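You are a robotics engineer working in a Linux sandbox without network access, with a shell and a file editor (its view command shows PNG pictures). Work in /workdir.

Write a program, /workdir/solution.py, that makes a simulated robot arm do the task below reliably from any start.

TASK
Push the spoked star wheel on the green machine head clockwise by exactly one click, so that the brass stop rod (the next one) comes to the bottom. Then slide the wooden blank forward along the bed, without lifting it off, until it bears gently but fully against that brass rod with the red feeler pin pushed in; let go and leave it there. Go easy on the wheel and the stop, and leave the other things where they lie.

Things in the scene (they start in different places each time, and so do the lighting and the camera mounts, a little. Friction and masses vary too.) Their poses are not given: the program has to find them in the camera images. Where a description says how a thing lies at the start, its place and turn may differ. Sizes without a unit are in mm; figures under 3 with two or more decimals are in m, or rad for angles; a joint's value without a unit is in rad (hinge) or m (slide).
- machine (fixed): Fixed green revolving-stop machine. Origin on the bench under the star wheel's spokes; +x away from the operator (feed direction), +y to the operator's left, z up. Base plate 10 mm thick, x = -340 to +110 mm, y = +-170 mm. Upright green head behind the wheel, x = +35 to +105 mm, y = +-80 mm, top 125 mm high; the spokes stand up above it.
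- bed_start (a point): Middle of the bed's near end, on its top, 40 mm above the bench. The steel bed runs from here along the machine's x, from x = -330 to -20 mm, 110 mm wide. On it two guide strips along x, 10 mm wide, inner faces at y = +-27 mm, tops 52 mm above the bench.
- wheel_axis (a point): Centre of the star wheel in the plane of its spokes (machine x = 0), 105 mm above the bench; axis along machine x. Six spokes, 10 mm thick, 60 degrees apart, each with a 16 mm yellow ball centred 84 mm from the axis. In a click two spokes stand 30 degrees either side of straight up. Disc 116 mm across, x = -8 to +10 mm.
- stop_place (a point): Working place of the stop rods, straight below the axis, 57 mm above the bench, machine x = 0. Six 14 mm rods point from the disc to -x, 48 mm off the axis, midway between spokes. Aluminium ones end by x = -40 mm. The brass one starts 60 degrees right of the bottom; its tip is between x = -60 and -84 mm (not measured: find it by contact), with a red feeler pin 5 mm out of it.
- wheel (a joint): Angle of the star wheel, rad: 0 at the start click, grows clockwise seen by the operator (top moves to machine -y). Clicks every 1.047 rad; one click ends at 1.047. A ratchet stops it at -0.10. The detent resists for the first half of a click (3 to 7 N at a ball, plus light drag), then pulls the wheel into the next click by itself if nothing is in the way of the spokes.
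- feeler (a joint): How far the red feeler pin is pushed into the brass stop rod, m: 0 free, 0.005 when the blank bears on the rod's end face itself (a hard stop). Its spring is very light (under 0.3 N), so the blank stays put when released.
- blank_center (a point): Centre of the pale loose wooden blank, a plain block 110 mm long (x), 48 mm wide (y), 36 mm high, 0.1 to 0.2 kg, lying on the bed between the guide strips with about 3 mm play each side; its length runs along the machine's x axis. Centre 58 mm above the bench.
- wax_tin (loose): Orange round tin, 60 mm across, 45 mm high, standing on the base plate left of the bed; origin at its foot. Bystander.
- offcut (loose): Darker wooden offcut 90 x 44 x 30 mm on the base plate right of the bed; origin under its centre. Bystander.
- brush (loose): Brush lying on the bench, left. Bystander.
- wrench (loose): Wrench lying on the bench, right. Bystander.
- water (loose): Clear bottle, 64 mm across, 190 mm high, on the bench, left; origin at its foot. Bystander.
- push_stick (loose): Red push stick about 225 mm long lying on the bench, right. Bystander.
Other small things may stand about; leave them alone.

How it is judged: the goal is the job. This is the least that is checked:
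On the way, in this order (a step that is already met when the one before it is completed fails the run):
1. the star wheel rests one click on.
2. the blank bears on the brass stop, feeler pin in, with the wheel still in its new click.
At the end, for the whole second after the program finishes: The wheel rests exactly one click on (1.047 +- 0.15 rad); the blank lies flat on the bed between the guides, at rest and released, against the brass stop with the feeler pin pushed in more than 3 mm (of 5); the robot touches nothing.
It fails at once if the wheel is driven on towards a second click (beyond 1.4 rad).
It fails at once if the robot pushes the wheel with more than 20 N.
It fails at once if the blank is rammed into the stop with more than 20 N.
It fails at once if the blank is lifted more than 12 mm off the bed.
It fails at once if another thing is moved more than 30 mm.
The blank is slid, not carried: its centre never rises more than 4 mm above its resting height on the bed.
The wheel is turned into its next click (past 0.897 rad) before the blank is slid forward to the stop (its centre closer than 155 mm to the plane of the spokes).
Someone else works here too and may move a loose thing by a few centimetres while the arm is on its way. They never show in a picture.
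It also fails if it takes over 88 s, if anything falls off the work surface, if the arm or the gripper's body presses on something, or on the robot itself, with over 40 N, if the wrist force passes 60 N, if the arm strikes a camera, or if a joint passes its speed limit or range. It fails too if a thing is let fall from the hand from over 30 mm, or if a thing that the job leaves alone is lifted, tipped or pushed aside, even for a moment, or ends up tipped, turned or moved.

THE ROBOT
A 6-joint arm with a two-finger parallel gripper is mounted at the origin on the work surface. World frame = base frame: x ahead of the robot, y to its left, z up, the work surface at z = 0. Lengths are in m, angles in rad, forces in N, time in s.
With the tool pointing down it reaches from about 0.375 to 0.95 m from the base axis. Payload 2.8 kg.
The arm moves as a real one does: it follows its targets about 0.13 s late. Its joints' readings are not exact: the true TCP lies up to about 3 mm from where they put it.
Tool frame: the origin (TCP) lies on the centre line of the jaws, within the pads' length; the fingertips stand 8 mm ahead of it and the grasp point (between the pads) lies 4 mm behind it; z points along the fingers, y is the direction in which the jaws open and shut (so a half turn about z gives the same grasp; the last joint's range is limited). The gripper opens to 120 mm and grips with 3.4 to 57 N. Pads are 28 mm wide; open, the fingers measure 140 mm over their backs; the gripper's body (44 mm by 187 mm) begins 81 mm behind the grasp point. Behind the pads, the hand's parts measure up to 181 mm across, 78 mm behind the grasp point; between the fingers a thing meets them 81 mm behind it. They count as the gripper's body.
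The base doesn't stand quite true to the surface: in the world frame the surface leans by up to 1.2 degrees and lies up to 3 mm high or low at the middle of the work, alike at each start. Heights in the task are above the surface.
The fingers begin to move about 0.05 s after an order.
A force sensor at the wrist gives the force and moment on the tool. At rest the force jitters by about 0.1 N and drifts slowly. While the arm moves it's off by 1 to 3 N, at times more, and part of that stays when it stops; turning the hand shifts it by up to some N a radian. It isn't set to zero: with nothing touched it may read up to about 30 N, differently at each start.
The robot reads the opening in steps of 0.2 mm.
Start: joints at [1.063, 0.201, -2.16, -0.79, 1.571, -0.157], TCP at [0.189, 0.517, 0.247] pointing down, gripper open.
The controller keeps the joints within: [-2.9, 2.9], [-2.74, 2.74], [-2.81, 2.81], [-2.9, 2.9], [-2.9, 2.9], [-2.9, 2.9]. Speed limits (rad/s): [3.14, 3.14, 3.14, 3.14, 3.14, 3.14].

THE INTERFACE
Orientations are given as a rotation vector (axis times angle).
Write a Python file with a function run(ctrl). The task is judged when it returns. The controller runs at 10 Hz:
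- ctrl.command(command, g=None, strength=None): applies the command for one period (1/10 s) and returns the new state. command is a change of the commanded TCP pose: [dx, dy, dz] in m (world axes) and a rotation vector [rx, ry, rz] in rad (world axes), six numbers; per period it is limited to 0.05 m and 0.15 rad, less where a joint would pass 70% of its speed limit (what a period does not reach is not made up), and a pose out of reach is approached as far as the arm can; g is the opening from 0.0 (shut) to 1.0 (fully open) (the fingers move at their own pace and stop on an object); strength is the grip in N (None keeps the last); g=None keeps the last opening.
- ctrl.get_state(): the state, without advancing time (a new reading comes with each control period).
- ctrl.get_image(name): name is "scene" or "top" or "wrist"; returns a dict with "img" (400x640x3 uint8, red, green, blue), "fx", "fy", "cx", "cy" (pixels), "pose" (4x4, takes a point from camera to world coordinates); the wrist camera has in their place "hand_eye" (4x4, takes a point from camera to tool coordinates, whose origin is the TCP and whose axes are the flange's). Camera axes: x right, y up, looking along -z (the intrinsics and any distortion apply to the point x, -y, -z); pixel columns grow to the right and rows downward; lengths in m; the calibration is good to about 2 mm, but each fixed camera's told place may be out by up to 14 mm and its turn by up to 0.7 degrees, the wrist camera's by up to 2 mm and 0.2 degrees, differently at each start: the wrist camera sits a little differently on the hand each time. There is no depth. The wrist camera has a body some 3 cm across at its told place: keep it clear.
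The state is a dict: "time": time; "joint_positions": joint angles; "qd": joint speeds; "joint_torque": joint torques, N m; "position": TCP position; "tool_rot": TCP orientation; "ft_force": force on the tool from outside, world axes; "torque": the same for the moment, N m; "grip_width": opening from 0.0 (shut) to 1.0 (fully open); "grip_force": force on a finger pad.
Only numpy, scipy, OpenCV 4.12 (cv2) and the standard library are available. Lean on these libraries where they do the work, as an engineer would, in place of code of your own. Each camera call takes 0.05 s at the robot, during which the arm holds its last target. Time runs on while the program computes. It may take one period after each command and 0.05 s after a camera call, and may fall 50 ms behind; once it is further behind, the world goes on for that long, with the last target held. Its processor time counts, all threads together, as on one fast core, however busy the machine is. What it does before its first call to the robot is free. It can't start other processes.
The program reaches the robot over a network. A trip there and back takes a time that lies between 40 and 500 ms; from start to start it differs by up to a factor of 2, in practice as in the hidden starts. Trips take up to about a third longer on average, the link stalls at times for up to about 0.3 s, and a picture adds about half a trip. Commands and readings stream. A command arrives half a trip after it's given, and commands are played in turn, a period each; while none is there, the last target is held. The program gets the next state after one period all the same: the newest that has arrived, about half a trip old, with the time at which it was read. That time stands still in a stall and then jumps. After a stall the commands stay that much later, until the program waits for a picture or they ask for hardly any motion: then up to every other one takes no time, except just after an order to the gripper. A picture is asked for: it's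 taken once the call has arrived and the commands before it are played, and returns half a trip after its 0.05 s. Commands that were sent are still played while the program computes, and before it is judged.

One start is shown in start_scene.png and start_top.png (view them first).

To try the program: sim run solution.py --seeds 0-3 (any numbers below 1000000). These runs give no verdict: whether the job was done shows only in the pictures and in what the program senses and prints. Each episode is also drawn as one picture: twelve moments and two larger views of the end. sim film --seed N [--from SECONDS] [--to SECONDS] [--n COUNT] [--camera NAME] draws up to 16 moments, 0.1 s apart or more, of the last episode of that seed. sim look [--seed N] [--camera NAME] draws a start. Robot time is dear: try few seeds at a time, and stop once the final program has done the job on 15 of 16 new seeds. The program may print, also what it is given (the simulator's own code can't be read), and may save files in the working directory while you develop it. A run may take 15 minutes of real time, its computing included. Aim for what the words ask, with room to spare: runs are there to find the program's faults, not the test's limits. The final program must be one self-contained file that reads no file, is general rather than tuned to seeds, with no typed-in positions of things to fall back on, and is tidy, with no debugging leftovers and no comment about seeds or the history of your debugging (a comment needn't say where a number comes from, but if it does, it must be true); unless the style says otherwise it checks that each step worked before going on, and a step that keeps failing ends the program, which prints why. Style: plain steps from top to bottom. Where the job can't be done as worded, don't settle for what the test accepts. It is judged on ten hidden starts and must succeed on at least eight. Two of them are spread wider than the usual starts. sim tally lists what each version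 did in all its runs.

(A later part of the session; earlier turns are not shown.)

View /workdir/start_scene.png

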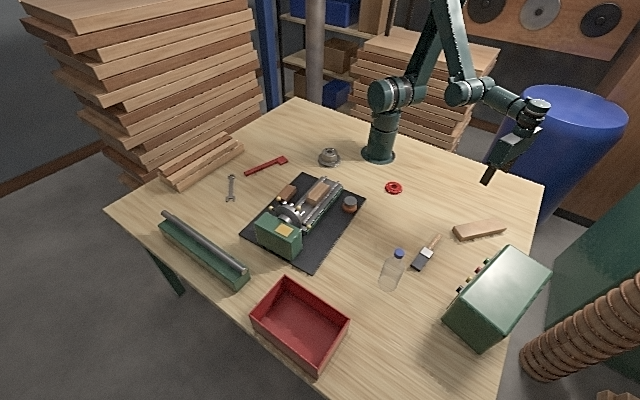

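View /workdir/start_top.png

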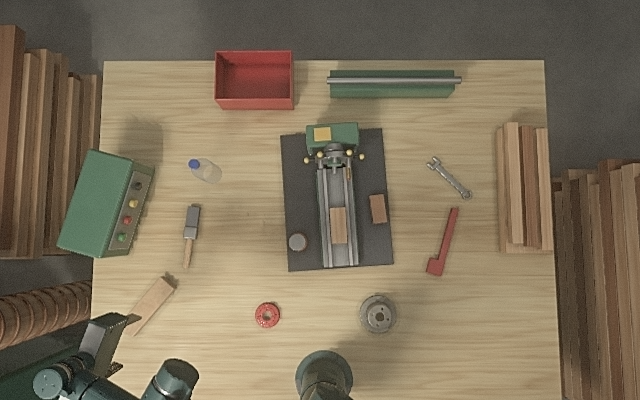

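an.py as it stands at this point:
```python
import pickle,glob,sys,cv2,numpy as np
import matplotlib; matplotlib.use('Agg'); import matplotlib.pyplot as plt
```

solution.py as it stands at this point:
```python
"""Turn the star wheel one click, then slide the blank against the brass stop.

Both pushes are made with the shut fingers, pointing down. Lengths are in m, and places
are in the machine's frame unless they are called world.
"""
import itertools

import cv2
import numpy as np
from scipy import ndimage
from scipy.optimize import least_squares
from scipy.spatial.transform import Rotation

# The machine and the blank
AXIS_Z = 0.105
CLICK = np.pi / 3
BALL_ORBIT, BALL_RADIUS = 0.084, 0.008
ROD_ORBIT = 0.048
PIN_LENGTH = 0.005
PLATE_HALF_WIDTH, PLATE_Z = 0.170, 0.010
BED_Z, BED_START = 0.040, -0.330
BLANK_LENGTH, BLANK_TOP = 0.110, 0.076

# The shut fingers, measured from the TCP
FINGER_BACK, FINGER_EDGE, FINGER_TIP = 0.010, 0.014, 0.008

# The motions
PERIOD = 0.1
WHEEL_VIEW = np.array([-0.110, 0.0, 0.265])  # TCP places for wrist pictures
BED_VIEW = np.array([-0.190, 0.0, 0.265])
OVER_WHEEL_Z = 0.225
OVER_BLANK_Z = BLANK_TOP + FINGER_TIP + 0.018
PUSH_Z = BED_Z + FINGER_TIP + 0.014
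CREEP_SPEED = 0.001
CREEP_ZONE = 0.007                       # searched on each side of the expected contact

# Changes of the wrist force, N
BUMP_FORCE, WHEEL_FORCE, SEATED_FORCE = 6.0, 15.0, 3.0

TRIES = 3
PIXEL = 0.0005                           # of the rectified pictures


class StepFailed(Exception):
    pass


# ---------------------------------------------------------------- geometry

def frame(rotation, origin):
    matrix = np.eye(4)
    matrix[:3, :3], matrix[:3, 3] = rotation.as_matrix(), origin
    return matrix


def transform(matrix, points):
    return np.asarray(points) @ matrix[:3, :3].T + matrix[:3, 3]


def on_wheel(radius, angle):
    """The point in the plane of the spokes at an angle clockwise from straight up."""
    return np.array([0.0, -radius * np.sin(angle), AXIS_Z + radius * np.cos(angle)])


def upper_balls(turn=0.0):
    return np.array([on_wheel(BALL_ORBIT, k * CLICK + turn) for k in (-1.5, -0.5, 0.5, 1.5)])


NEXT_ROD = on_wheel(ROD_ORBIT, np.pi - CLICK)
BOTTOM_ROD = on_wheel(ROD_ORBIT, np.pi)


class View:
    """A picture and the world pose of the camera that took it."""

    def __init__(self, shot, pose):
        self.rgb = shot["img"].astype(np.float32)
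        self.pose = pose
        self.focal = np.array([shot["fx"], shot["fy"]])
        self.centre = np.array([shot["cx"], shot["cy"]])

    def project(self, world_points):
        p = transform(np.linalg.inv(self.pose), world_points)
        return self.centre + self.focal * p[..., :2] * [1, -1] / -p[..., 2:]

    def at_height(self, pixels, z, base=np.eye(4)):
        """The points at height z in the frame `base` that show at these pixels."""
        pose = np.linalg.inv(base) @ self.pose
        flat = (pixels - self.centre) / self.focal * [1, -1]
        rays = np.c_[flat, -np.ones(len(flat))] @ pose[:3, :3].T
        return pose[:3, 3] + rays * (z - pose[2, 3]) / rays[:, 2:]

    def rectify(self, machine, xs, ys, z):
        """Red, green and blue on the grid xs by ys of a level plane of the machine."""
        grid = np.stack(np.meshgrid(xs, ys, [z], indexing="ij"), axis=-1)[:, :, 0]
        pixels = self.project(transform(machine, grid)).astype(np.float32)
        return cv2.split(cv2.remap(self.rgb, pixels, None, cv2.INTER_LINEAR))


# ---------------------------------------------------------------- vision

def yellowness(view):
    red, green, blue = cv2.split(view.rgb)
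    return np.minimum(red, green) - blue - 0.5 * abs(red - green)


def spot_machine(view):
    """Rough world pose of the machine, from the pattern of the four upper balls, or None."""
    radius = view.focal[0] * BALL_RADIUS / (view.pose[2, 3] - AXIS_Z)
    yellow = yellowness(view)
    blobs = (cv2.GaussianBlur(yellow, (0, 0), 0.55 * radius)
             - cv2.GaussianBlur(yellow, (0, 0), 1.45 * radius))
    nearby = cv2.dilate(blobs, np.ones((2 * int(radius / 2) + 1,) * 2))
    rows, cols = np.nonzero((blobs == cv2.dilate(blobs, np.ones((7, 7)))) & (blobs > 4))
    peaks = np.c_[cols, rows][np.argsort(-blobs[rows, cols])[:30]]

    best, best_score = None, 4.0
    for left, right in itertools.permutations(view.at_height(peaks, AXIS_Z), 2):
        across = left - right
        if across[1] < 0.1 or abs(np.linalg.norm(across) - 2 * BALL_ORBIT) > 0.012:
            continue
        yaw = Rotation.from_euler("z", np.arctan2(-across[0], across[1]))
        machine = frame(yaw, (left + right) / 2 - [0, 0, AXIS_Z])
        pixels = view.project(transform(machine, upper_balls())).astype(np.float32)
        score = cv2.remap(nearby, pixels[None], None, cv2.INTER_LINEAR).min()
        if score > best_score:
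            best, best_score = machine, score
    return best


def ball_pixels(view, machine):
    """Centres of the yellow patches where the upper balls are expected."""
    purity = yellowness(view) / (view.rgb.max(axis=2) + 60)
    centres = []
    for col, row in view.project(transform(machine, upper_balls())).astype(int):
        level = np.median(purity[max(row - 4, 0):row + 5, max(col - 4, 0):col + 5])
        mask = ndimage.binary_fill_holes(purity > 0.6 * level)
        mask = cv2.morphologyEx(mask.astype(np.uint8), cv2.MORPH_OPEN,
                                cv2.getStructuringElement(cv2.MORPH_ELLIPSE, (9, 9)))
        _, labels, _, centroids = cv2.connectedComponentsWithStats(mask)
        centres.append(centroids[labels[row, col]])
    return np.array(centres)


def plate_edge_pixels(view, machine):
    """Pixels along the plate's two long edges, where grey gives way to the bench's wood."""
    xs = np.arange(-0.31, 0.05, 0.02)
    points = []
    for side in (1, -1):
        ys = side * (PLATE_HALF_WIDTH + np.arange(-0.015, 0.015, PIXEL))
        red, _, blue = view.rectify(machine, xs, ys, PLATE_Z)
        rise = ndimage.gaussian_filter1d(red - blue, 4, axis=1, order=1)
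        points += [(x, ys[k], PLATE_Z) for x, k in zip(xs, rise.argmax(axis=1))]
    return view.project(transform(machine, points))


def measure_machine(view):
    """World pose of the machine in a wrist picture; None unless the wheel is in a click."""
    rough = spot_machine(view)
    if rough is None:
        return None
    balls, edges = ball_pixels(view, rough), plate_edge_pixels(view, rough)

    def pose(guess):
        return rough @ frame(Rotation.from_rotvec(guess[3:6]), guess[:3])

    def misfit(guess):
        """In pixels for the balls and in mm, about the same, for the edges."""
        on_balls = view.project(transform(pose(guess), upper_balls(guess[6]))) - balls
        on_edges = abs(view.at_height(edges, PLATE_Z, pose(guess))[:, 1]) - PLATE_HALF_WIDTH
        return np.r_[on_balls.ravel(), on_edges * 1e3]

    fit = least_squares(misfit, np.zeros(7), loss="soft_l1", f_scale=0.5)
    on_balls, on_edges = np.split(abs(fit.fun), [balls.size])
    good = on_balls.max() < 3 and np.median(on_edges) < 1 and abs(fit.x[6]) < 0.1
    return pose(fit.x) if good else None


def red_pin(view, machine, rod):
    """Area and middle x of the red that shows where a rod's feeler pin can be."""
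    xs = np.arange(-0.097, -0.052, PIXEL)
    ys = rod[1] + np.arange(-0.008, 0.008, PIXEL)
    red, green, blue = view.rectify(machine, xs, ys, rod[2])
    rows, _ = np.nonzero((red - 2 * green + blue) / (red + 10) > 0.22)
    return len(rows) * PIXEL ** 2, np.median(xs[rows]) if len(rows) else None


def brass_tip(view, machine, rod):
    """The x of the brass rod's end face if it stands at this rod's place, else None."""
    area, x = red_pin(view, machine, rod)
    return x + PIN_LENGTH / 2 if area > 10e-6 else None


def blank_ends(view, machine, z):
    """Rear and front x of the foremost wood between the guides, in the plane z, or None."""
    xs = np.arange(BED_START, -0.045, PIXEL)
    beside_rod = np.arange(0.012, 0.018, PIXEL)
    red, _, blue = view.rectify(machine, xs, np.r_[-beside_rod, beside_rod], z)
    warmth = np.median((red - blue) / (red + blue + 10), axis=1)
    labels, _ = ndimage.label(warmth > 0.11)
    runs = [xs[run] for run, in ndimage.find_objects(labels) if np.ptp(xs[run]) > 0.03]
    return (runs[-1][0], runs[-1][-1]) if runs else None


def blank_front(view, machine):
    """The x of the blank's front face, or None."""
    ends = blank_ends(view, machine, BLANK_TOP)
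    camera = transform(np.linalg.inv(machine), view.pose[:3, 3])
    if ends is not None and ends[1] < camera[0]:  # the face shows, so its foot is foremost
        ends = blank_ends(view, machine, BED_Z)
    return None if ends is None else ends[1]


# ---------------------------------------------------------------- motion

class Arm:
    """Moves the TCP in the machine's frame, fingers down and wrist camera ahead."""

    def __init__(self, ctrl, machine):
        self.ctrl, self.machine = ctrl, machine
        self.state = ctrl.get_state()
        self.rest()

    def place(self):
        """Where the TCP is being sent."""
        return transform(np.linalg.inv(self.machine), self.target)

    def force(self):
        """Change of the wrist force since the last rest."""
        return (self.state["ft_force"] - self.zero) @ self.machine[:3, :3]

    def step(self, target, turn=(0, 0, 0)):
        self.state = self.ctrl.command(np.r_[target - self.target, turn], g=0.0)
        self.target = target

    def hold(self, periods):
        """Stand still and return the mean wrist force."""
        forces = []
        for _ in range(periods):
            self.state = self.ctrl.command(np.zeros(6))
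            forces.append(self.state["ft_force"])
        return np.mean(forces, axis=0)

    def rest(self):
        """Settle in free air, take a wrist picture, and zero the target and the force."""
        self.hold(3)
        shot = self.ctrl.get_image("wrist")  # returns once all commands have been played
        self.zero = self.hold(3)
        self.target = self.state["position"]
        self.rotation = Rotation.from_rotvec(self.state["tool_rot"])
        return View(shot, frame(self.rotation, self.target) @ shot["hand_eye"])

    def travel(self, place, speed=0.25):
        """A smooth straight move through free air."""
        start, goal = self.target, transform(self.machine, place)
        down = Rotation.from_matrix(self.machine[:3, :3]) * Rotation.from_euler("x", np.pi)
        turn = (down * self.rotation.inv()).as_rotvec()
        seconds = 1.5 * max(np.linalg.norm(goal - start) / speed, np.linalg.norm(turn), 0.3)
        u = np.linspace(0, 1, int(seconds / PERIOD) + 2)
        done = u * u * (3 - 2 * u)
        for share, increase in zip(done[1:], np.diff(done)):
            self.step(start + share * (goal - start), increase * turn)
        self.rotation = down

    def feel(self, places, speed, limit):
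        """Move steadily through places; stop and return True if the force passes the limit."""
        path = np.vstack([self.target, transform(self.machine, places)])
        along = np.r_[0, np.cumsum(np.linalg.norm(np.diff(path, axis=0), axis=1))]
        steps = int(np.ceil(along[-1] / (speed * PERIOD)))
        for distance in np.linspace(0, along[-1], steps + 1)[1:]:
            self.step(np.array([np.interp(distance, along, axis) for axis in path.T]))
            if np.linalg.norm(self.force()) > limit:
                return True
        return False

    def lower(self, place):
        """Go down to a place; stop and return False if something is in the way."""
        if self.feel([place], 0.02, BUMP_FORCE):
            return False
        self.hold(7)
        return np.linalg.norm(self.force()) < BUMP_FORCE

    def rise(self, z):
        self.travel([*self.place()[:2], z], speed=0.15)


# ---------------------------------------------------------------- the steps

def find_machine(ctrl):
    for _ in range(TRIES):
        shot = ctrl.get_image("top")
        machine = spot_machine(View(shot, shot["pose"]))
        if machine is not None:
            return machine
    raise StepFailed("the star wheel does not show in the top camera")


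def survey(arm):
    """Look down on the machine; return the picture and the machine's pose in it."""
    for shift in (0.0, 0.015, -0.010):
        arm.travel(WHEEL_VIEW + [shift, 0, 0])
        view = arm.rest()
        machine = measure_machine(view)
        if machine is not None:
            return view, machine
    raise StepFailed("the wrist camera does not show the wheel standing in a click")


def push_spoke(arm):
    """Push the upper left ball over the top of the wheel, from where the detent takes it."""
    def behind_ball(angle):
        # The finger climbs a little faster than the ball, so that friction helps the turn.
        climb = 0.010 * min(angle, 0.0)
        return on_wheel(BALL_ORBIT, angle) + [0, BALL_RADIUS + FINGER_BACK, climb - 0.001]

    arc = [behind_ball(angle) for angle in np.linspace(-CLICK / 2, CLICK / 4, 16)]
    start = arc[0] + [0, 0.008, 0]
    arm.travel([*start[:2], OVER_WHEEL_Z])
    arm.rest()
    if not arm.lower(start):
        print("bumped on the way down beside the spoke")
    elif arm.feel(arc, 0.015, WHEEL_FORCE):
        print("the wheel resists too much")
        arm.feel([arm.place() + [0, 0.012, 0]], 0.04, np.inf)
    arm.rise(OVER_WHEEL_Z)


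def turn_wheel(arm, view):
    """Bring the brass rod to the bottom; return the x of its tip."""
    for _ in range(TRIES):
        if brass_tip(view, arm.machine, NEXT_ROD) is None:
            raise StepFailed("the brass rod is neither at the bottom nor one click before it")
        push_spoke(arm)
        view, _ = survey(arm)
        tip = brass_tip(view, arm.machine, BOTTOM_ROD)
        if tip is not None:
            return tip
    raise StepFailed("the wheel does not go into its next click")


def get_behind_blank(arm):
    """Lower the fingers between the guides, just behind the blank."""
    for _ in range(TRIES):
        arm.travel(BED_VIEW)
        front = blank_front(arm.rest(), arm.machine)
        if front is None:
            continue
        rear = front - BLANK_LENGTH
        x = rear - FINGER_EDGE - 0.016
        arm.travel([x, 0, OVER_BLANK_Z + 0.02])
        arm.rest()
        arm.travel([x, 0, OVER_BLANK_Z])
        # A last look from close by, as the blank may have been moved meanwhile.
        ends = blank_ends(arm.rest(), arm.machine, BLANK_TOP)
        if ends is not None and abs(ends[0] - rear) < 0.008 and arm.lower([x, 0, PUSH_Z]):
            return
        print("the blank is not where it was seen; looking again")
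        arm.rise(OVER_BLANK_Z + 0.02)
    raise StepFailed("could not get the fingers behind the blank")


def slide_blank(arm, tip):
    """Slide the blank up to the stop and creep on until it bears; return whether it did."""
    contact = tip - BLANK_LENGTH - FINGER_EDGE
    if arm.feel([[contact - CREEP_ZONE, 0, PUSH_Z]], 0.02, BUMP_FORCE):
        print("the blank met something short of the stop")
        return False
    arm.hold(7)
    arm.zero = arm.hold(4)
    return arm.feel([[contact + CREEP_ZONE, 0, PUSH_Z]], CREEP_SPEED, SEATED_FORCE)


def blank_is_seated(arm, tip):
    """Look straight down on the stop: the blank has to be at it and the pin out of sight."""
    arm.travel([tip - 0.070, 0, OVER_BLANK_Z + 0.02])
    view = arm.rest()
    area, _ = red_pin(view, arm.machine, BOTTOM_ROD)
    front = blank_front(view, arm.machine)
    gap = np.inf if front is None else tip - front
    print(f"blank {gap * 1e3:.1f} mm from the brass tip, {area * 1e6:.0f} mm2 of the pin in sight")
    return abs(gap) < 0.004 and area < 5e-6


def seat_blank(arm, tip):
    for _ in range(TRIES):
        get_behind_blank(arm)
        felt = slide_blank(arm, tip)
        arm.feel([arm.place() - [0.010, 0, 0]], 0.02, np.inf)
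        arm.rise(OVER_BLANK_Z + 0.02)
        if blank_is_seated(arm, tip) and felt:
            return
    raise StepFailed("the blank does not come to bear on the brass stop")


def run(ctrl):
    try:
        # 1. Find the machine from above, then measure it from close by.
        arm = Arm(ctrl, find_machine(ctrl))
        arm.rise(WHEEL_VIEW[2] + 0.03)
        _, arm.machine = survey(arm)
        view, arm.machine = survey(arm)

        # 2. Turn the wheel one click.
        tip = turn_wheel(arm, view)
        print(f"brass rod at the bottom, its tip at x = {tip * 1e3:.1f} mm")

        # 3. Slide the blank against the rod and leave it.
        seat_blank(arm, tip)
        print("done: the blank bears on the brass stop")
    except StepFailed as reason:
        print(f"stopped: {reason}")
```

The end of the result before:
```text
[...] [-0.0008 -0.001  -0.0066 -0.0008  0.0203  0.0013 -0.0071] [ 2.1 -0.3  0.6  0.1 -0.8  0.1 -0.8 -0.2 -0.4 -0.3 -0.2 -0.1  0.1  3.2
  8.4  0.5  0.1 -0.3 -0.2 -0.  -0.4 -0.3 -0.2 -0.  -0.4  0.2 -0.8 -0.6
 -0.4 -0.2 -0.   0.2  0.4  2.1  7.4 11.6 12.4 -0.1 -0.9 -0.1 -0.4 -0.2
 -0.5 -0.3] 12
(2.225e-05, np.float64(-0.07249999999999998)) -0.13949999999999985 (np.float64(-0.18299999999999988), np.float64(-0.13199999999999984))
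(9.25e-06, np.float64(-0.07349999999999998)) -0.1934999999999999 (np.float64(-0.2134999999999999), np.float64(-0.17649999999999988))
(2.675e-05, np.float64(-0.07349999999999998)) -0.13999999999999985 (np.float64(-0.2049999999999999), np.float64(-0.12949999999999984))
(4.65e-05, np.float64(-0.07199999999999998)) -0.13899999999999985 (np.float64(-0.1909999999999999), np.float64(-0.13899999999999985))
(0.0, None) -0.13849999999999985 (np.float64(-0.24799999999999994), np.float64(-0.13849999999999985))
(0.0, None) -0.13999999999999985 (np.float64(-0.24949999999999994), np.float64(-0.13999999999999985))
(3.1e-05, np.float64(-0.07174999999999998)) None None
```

```bash
cd /workdir; sed -i 's/np.ptp(xs\[run\]) > 0.03/np.ptp(xs[run]) > 0.015/; s/on_balls.max() < 3 /on_balls.max() < 4 /' solution.py
cat > an.py <<'E'
import pickle,glob,sys,cv2,numpy as np
def load(k=-1): return pickle.load(open(sorted(glob.glob('d/run_*'))[k],'rb'))
def trace(o,t0=0,t1=99,ev=1):
    M=o['V'][-1]['M'];Mi=np.linalg.inv(M);f0=o['log'][0][1]['ft_force']
    for c,s in o['log'][::ev]:
        if t0<=s['time']<=t1: print('%.2f'%s['time'],(c[:3]@M[:3,:3]*1e3).round(2),((Mi[:3,:3]@s['position']+Mi[:3,3])*1e3).round(1),((s['ft_force']-f0)@M[:3,:3]).round(1))
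def mont(o):
    I=[v['rgb'][...,::-1].copy() for v in o['V'][1:]]
    while len(I)%3:I.append(I[0]*0)
    cv2.imwrite('d/m.png',np.vstack([np.hstack(I[i:i+3]) for i in range(0,len(I),3)]))
np.set_printoptions(suppress=True)
E
cat solution.py rec.py > dev.py; sim run dev.py --seeds 0-0; python3 -c "
from an import *
o=load();print([v['t'] for v in o['V']]);trace(o,9,99,2);mont(o)"
```

View /workdir/d/m.png

```text
seed 0: ran (47.21 s)
  peaks (forces smoothed over 0.04 s; joint_speed as a share of its limit): {'wrist_N': 7.14, 'joint_speed': 0.31}
  printed:
    M (array([ 0.7078, -0.1015, -0.0066]), array([ -0.06,   1.14, -11.3 ]))
    M (array([ 0.7078, -0.1016, -0.0065]), array([ -0.11,   1.13, -11.32]))
    M (array([ 0.7077, -0.1016, -0.0069]), array([ -0.09,   1.14, -11.35]))
    brass rod at the bottom, its tip at x = -70.0 mm
    blank -2.0 mm from the brass tip, 0 mm2 of the pin in sight
    done: the blank bears on the brass stop
seed 0 drawn, picture: /workdir/pics/film_3_0.png
1 run
[0.8583, 8.2083, 9.45, 11.125, 21.7, 22.975, 24.925, 26.175, 45.825]
9.26 [0. 0. 0.] [-110.     0.1  264.9] [ 0.4 -0.4 -0. ]
9.45 [0. 0. 0.] [-110.     0.1  264.9] [ 0.6 -0.3 -0.2]
9.66 [10.11  6.24 -3.67] [-109.6   -0.1  264.8] [ 0.3 -0.7  0.2]
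9.86 [17.35 10.72 -6.3 ] [-96.8   4.4 260.5] [-0.8 -1.1 -0. ]
10.07 [17.35 10.72 -6.3 ] [-65.   24.2 248.8] [ 0.5  0.1 -0.6]
10.26 [10.11  6.24 -3.67] [-31.9  44.9 235.5] [-0.4 -0.2 -0.9]
10.47 [0. 0. 0.] [ -6.1  61.3 224.7] [ 1.5  0.6 -0.4]
10.66 [0. 0. 0.] [ -0.3  66.2 224.1] [ 1.2 -0.6  0.1]
11.03 [0. 0. 0.] [ -0.3  67.5 224.4] [ 0.5 -0.5 -0.1]
11.22 [ 0.01  0.02 -1.96] [ -0.3  67.6 224.4] [ 0.6 -0.4 -0.1]
11.43 [ 0.01  0.02 -1.96] [ -0.2  67.7 223.8] [ 0.9 -0.8 -0.2]
11.63 [ 0.01  0.02 -1.96] [  1.5  67.7 220.9] [ 0.4 -0.6  0.7]
11.82 [ 0.01  0.02 -1.96] [  1.2  67.7 216.4] [ 0.3 -0.5  0.2]
12.03 [ 0.01  0.02 -1.96] [  0.4  67.7 211.4] [ 0.7 -0.8 -0.4]
12.22 [ 0.01  0.02 -1.96] [  0.2  67.7 207.3] [ 0.3 -0.1  0.1]
12.43 [ 0.01  0.02 -1.96] [  0.2  67.7 203.3] [ 0.3  0.  -0.3]
12.63 [ 0.01  0.02 -1.96] [  0.1  67.7 199.2] [ 0.3 -0.1  0.4]
12.83 [ 0.01  0.02 -1.96] [  0.2  67.7 195.3] [ 0.5 -0.3  0.3]
13.02 [ 0.01  0.02 -1.96] [  0.1  68.3 191.7] [ 1.1 -0.6 -0.1]
13.23 [ 0.01  0.02 -1.96] [  0.1  68.3 187.4] [ 0.6 -0.3 -0.2]
13.43 [ 0.01  0.02 -1.96] [  0.1  68.3 183.6] [ 0.3 -0.1  0.2]
13.62 [ 0.01  0.02 -1.96] [  0.2  68.3 179.8] [ 0.3 -0.5 -0.3]
13.82 [ 0.01  0.02 -1.96] [  0.2  68.3 175.8] [ 0.4 -0.4 -0. ]
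14.03 [0. 0. 0.] [ -0.   68.3 172. ] [ 0.2 -0.1 -0.1]
14.23 [0. 0. 0.] [  0.2  68.3 172.1] [ 0.4 -0.3  0.1]
14.43 [0. 0. 0.] [  0.2  68.3 172. ] [ 0.5 -0.5 -0.5]
14.63 [-0.   -1.48 -0.  ] [  0.2  68.3 172. ] [ 0.4 -0.6 -0.1]
14.83 [-0.   -1.48 -0.  ] [  0.   68.3 171.9] [ 0.2 -0.4 -0.1]
15.03 [-0.   -1.48 -0.  ] [ -0.1  65.2 171.3] [ 0.6 -0.5  0. ]
15.23 [ 0.   -1.23  0.83] [ -0.2  61.2 170.7] [0.6 0.2 0.2]
15.43 [-0.   -1.24  0.8 ] [  0.3  59.6 171.1] [-0.4  2.6  2.6]
15.62 [-0.   -1.27  0.77] [  0.4  56.2 173.5] [-0.2  1.8 -1.5]
15.83 [-0.   -1.3   0.71] [  0.3  53.4 176.2] [ 1.1  2.  -2. ]
16.03 [-0.   -1.31  0.69] [  0.2  50.8 177.9] [ 1.6  2.2 -2.4]
16.23 [ 0.   -1.34  0.64] [  0.2  48.1 179.3] [ 1.5  2.6 -3.1]
16.40 [ 0.   -1.37  0.57] [  0.2  45.9 180.5] [ 0.7  2.4 -3.2]
16.63 [-0.   -1.37  0.57] [  0.2  42.7 181.9] [ 0.6  2.9 -3.5]
16.83 [ 0.   -1.39  0.51] [  0.2  40.  183. ] [ 1.4  3.3 -3.8]
17.03 [ 0.   -1.42  0.44] [  0.2  37.1 184. ] [ 1.1  2.9 -2.9]
17.23 [ 0.   -1.42  0.43] [  0.2  34.2 185. ] [ 1.3  2.6 -3.3]
17.43 [ 0.   -1.44  0.36] [  0.2  31.4 185.9] [ 0.7  2.5 -3.5]
17.63 [-0.   -1.45  0.3 ] [  0.2  28.3 186.7] [ 0.4  2.5 -3.5]
17.83 [-0.   -1.45  0.29] [  0.3  25.3 187.4] [-0.1  2.2 -2.4]
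18.03 [ 0.   -1.47  0.21] [  0.4  22.2 188.2] [ 0.1  1.3 -1.3]
18.23 [-0.   -1.48  0.  ] [  0.5  19.  188.7] [ 0.1  0.1 -1.1]
18.38 [ 0.   -1.48 -0.04] [  0.6  16.8 189.1] [ 0.4  0.2 -0.1]
18.62 [ 0.   -1.48 -0.12] [  0.4  13.4 188.6] [ 0.4 -0.  -0.6]
18.83 [ 0.   -1.47 -0.19] [  0.1  10.8 188.1] [ 0.2  0.2 -0.1]
19.02 [-0.   -1.47 -0.19] [ -0.2   8.1 187.7] [ 0.7 -0.5 -0.4]
19.22 [-0.   -1.46 -0.27] [ -0.4   5.3 187.3] [0.5 0.1 0. ]
19.43 [-0.   -1.44 -0.34] [ -0.6   2.4 186.9] [ 0.4 -0.1 -0.6]
19.63 [-0.   -1.44 -0.35] [  0.1  -0.7 187.3] [ 0.6  0.4 -0. ]
19.83 [-0.   -0.    9.89] [  0.4  -3.4 187.4] [ 0.5 -0.3 -0.2]
20.03 [-0.   -0.    9.89] [ -2.9  -3.4 194.9] [ 0.  -0.6 -1.4]
20.23 [-4.73  0.16  1.72] [  0.6  -3.5 220.6] [ 0.3 -0.8  0.2]
20.43 [-17.62   0.6    6.41] [ -3.4  -3.6 230.7] [ 1.7 -0.3  0.7]
20.63 [-20.2    0.69   7.34] [-35.2  -2.6 238.2] [ 1.2 -1.1 -1.1]
20.82 [-12.46   0.42   4.53] [-72.1  -1.2 253.2] [-0.  -0.8 -0.2]
21.02 [0. 0. 0.] [-101.6   -0.   265.2] [-0.4 -0.1  0.3]
21.23 [0. 0. 0.] [-109.3    0.1  266.1] [ 1.1 -0.2  0. ]
21.60 [0. 0. 0.] [-109.7    0.1  265.4] [ 0.8 -0.2  0.1]
21.80 [-8.34 -0.01 -0.04] [-109.8    0.1  265.4] [ 0.8 -0.1 -0.1]
21.99 [-23.75  -0.02  -0.12] [-123.3   -0.   265. ] [ 1.3 -0.9  0.4]
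22.15 [-8.34 -0.01 -0.04] [-155.2    0.3  265.4] [ 0.4 -0.  -0.8]
22.39 [0. 0. 0.] [-188.1    0.6  266.2] [-0.1  0.1 -0.2]
22.77 [0. 0. 0.] [-189.8    0.2  265.3] [ 0.8 -0.4 -0.4]
22.98 [0. 0. 0.] [-189.9    0.2  265.2] [ 0.9  0.1 -0.1]
23.18 [-5.72 -0.01 -9.14] [-190.4    0.3  264.6] [ 0.4 -0.2 -0.1]
23.38 [-10.57  -0.03 -16.89] [-199.     0.2  252.8] [1.  0.  0.7]
23.57 [-12.18  -0.03 -19.47] [-218.2    0.1  221.3] [ 1.6 -0.2  0. ]
23.77 [-10.57  -0.03 -16.89] [-241.4   -0.1  183.3] [0.6 0.5 0.8]
23.97 [-5.72 -0.01 -9.14] [-261.8   -0.1  150. ] [ 0.9 -0.6 -0.5]
24.06 [0. 0. 0.] [-269.3   -0.1  138.3] [-0.1 -0.1 -1.3]
24.37 [0. 0. 0.] [-277.8   -0.3  124.2] [ 0.6 -0.3  0.1]
24.82 [0. 0. 0.] [-279.4   -0.2  122.2] [ 0.4 -0.1 -0.1]
25.02 [-0.    0.02 -2.09] [-279.5   -0.2  122. ] [ 0.5 -0.2 -0.1]
25.23 [-0.01  0.05 -5.94] [-279.1   -0.2  119. ] [ 1.  -0.7  0.3]
25.43 [-0.    0.02 -2.09] [-279.7   -0.1  108. ] [ 0.4 -0.3 -0.6]
25.62 [0. 0. 0.] [-280.    -0.1  101.8] [ 0.5 -0.6 -0.1]
25.97 [0. 0. 0.] [-279.5   -0.1  102. ] [ 0.3 -0.4  0.4]
26.18 [0. 0. 0.] [-279.5   -0.1  102. ] [ 0.5 -0.3  0.1]
26.38 [-0.    0.   -1.91] [-279.1   -0.1  101.6] [ 0.9 -0.7  0.6]
26.57 [-0.    0.   -1.91] [-279.9   -0.4   97.4] [ 0.6 -0.5 -0. ]
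26.76 [-0.    0.   -1.91] [-279.7   -0.3   94. ] [ 0.6 -0.9 -0.4]
26.92 [-0.    0.   -1.91] [-279.5   -0.2   91.2] [ 0.5 -0.3 -0.2]
27.17 [-0.    0.   -1.91] [-279.7   -0.2   86.8] [ 0.5 -0.4 -0.3]
27.38 [-0.    0.   -1.91] [-279.4   -0.2   85. ] [ 0.6 -0.2 -0.2]
27.57 [-0.    0.   -1.91] [-279.7   -0.1   81. ] [ 0.4 -0.   0.2]
27.77 [-0.    0.   -1.91] [-279.9   -0.1   77.1] [ 0.4 -0.4 -0.1]
27.97 [-0.    0.   -1.91] [-280.2    0.1   73.4] [ 0.3 -0.7 -0.2]
28.18 [-0.    0.   -1.91] [-280.6    0.1   69.3] [ 0.6 -0.3 -0.1]
28.37 [0. 0. 0.] [-281.1    0.2   65.5] [ 0.4 -0.3  0.2]
28.42 [0. 0. 0.] [-281.2    0.2   64.5] [ 0.1 -0.3  0.5]
28.77 [0. 0. 0.] [-280.1    0.1   61.7] [ 0.5  0.1 -0.1]
28.98 [0. 0. 0.] [-279.8    0.1   61.8] [ 0.5  0.2 -0.1]
29.17 [1.96 0.   0.  ] [-279.7    0.1   61.9] [ 0.5 -0.3 -0.2]
29.37 [ 1.96 -0.    0.  ] [-275.1   -0.4   63.3] [ 0.6 -0.5  0.7]
29.57 [1.96 0.   0.  ] [-272.3   -0.7   62.3] [ 0.2 -0.4 -0.2]
29.77 [ 1.96 -0.    0.  ] [-268.9   -0.2   61.8] [ 0.4  0.  -0.2]
29.98 [ 1.96 -0.    0.  ] [-265.     0.1   61.7] [ 0.4  0.3 -0.2]
30.15 [1.96 0.   0.  ] [-261.6    0.2   61.7] [-0.6 -0.4  0.8]
30.38 [ 1.96 -0.    0.  ] [-257.3    0.2   61.8] [ 0.6 -0.  -0.8]
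30.57 [ 1.96 -0.    0.  ] [-254.3    0.2   62. ] [ 0.3 -0.9 -0.6]
30.77 [ 1.96 -0.    0.  ] [-250.2    0.2   62.3] [-0.   0.1 -0.4]
30.97 [ 1.96 -0.    0.  ] [-246.5    0.2   62.1] [-0.3 -0.4  0.4]
31.18 [ 1.96 -0.    0.  ] [-242.6    0.2   61.9] [-0.  -0.   0.3]
31.38 [ 1.96 -0.    0.  ] [-238.7    0.2   61.8] [-0.1 -0.4  0.1]
31.57 [1.96 0.   0.  ] [-234.8    0.2   61.8] [-0.4 -0.6  0.6]
31.77 [ 1.96 -0.    0.  ] [-231.     0.1   61.8] [-0.   0.2  0.4]
31.82 [ 1.96 -0.    0.  ] [-230.1    0.    61.8] [ 0.3 -0.1  0.7]
32.17 [1.96 0.   0.  ] [-223.2    0.    61.8] [-0.3 -0.2  0.8]
32.38 [ 1.96 -0.    0.  ] [-219.1    0.    61.8] [-0.2 -0.3  0.5]
32.58 [ 1.96 -0.    0.  ] [-215.2    0.    61.8] [-0.  -0.4  0.6]
32.77 [1.96 0.   0.  ] [-211.2    0.    61.8] [-0.  -0.3  1.1]
32.98 [1.96 0.   0.  ] [-207.3    0.    61.8] [-0.3 -0.3  0.6]
33.17 [0. 0. 0.] [-203.5    0.    61.8] [ 0.3 -0.   0.6]
33.37 [0. 0. 0.] [-201.3    0.    61.8] [ 0.2 -0.4  0.4]
33.58 [0. 0. 0.] [-201.3    0.    61.8] [0.3 0.1 0.3]
33.77 [0. 0. 0.] [-201.2    0.    61.8] [ 0.3 -0.1  0.3]
33.97 [0. 0. 0.] [-201.2    0.    61.8] [-0.2 -0.4  0.1]
34.17 [ 0.1  0.  -0. ] [-201.2    0.    61.8] [ 0.  -0.1  0.5]
34.37 [ 0.1  0.  -0. ] [-201.1    0.    61.8] [ 0.4 -0.4 -0.1]
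34.57 [ 0.1  0.  -0. ] [-200.8   -0.    62. ] [ 0.2 -0.3 -0.2]
34.77 [ 0.1  0.  -0. ] [-200.6    0.1   61.9] [ 0.4 -0.2  0.4]
34.98 [ 0.1 -0.  -0. ] [-200.5    0.1   61.9] [ 0.3 -0.4 -0.2]
35.17 [ 0.1  0.  -0. ] [-200.2    0.1   62. ] [ 0.3 -0.4  0.4]
35.38 [ 0.1 -0.   0. ] [-200.1    0.1   61.7] [ 0.3 -0.2 -0.3]
35.58 [ 0.1 -0.   0. ] [-199.9    0.    61.7] [ 0.  -0.3  0.4]
35.77 [ 0.1 -0.   0. ] [-199.8    0.4   61.7] [ 0.1 -0.7  0.1]
35.98 [0.1 0.  0. ] [-199.6    0.4   61.7] [ 0.2 -0.7 -0.3]
36.17 [0.1 0.  0. ] [-199.3    0.4   61.8] [ 0.3 -0.5 -0. ]
36.38 [0.1 0.  0. ] [-199.1    0.3   61.9] [ 0.3 -0.4  0. ]
36.58 [ 0.1 -0.  -0. ] [-198.8    0.3   62. ] [ 0.  -0.3 -0.4]
36.77 [ 0.1 -0.  -0. ] [-198.6    0.3   62. ] [ 0.  -0.2 -0.3]
36.97 [ 0.1  0.  -0. ] [-198.4    0.3   62.1] [ 0.  -0.3 -0.1]
37.17 [ 0.1 -0.  -0. ] [-198.2    0.3   61.8] [ 0.1 -0.4  0. ]
37.37 [ 0.1  0.  -0. ] [-198.2    0.3   61.7] [-0.1 -0.4  0.4]
37.57 [ 0.1 -0.  -0. ] [-198.     0.2   61.7] [ 0.3 -0.6 -0.3]
37.77 [ 0.1 -0.   0. ] [-197.8    0.2   61.8] [ 0.2 -0.5 -0.2]
37.98 [0.1 0.  0. ] [-197.5    0.2   61.9] [ 0.2 -0.6 -0.2]
38.17 [0.1 0.  0. ] [-197.3    0.2   61.9] [ 0.2 -0.6 -0.3]
38.38 [0.1 0.  0. ] [-197.     0.2   62. ] [ 0.4 -0.7 -0.6]
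38.57 [ 0.1 -0.   0. ] [-196.8    0.1   62. ] [ 0.4 -0.3 -0.2]
38.77 [ 0.1  0.  -0. ] [-196.6    0.1   61.8] [ 0.  -0.5  0.6]
38.97 [ 0.1 -0.  -0. ] [-196.5    0.1   61.7] [ 0.3 -0.2  0.4]
39.17 [ 0.1  0.  -0. ] [-196.4    0.1   61.7] [ 0.1 -0.1  0.2]
39.38 [ 0.1 -0.  -0. ] [-196.2    0.1   61.7] [ 0.  -0.1 -0.1]
39.56 [ 0.1 -0.  -0. ] [-196.     0.1   61.8] [ 0.2 -0.2 -0.5]
39.77 [ 0.1  0.  -0. ] [-195.7    0.    61.9] [ 0.1 -0.1 -0.2]
39.98 [ 0.1  0.  -0. ] [-195.4    0.    61.9] [ 0.1 -0.1 -0.5]
40.17 [0.1 0.  0. ] [-195.2   -0.    62. ] [ 0.2  0.1 -0.2]
40.38 [ 0.1 -0.   0. ] [-194.9   -0.    61.9] [-0.1 -0.1  0.5]
40.58 [ 0.1 -0.   0. ] [-194.8   -0.    61.8] [0.2 0.1 0.4]
40.77 [ 0.1 -0.   0. ] [-194.7   -0.    61.7] [-0.3 -0.1  0.7]
40.98 [0.1 0.  0. ] [-194.6   -0.    61.7] [-0.2  0.   0.1]
41.17 [ 0.1 -0.  -0. ] [-194.4   -0.1   61.7] [-0.2  0.1 -0.5]
41.37 [ 0.1 -0.  -0. ] [-194.1   -0.1   61.9] [-0.2 -0.  -0.7]
41.58 [ 0.1  0.  -0. ] [-193.8    0.3   62. ] [-0.2 -0.3 -0.6]
41.77 [ 0.1  0.  -0. ] [-193.6    0.3   62. ] [-0.2 -0.1 -0.6]
41.98 [ 0.1  0.  -0. ] [-193.3    0.3   62. ] [-0.  -0.2  0.5]
42.17 [ 0.1 -0.  -0. ] [-193.2    0.2   61.8] [ 0.1 -0.2  0.1]
42.37 [ 0.1 -0.   0. ] [-193.1    0.2   61.8] [-0.2 -0.2  0.5]
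42.58 [ 0.1 -0.   0. ] [-193.     0.2   61.8] [-0.2 -0.2  0.2]
42.77 [0.1 0.  0. ] [-192.8    0.2   61.8] [ 0.1 -0.3 -0.5]
42.98 [0.1 0.  0. ] [-192.5    0.2   61.8] [-0.1 -0.2 -0.5]
43.17 [ 0.1 -0.   0. ] [-192.5    0.2   61.8] [-1.2 -0.4  0.6]
43.37 [ 0.1 -0.   0. ] [-192.5    0.2   61.8] [-3.7 -0.1  2.2]
43.58 [-1.67 -0.    0.  ] [-192.5    0.2   61.8] [-5.5 -0.1  3.7]
43.77 [-1.67  0.   -0.  ] [-192.5    0.2   61.8] [-2.3 -0.1  1.9]
43.88 [-1.67  0.    0.  ] [-194.     0.3   61.6] [ 1.1 -0.6  0.1]
44.17 [-0.   -0.   11.11] [-201.2    1.    59.7] [1.  0.2 0.4]
44.38 [-0.    0.   14.44] [-201.     0.9   69.8] [ 0.4 -0.6 -1.2]
44.58 [0.   0.   4.44] [-200.7    0.8   95.9] [ 0.8 -0.2 -0.4]
44.77 [15.3  0.   0. ] [-201.8    0.9  118.3] [ 0.5 -0.4  0.2]
44.97 [15.3  0.   0. ] [-193.3    0.3  123. ] [-0.1  0.  -0.4]
45.17 [0. 0. 0.] [-158.9   -3.   124.7] [ 0.8 -1.2  0.3]
45.35 [0. 0. 0.] [-142.1   -2.8  124.3] [ 1.1 -0.7  0.1]
45.72 [0. 0. 0.] [-140.5   -0.2  122.1] [ 0.6 -0.  -0.1]
```

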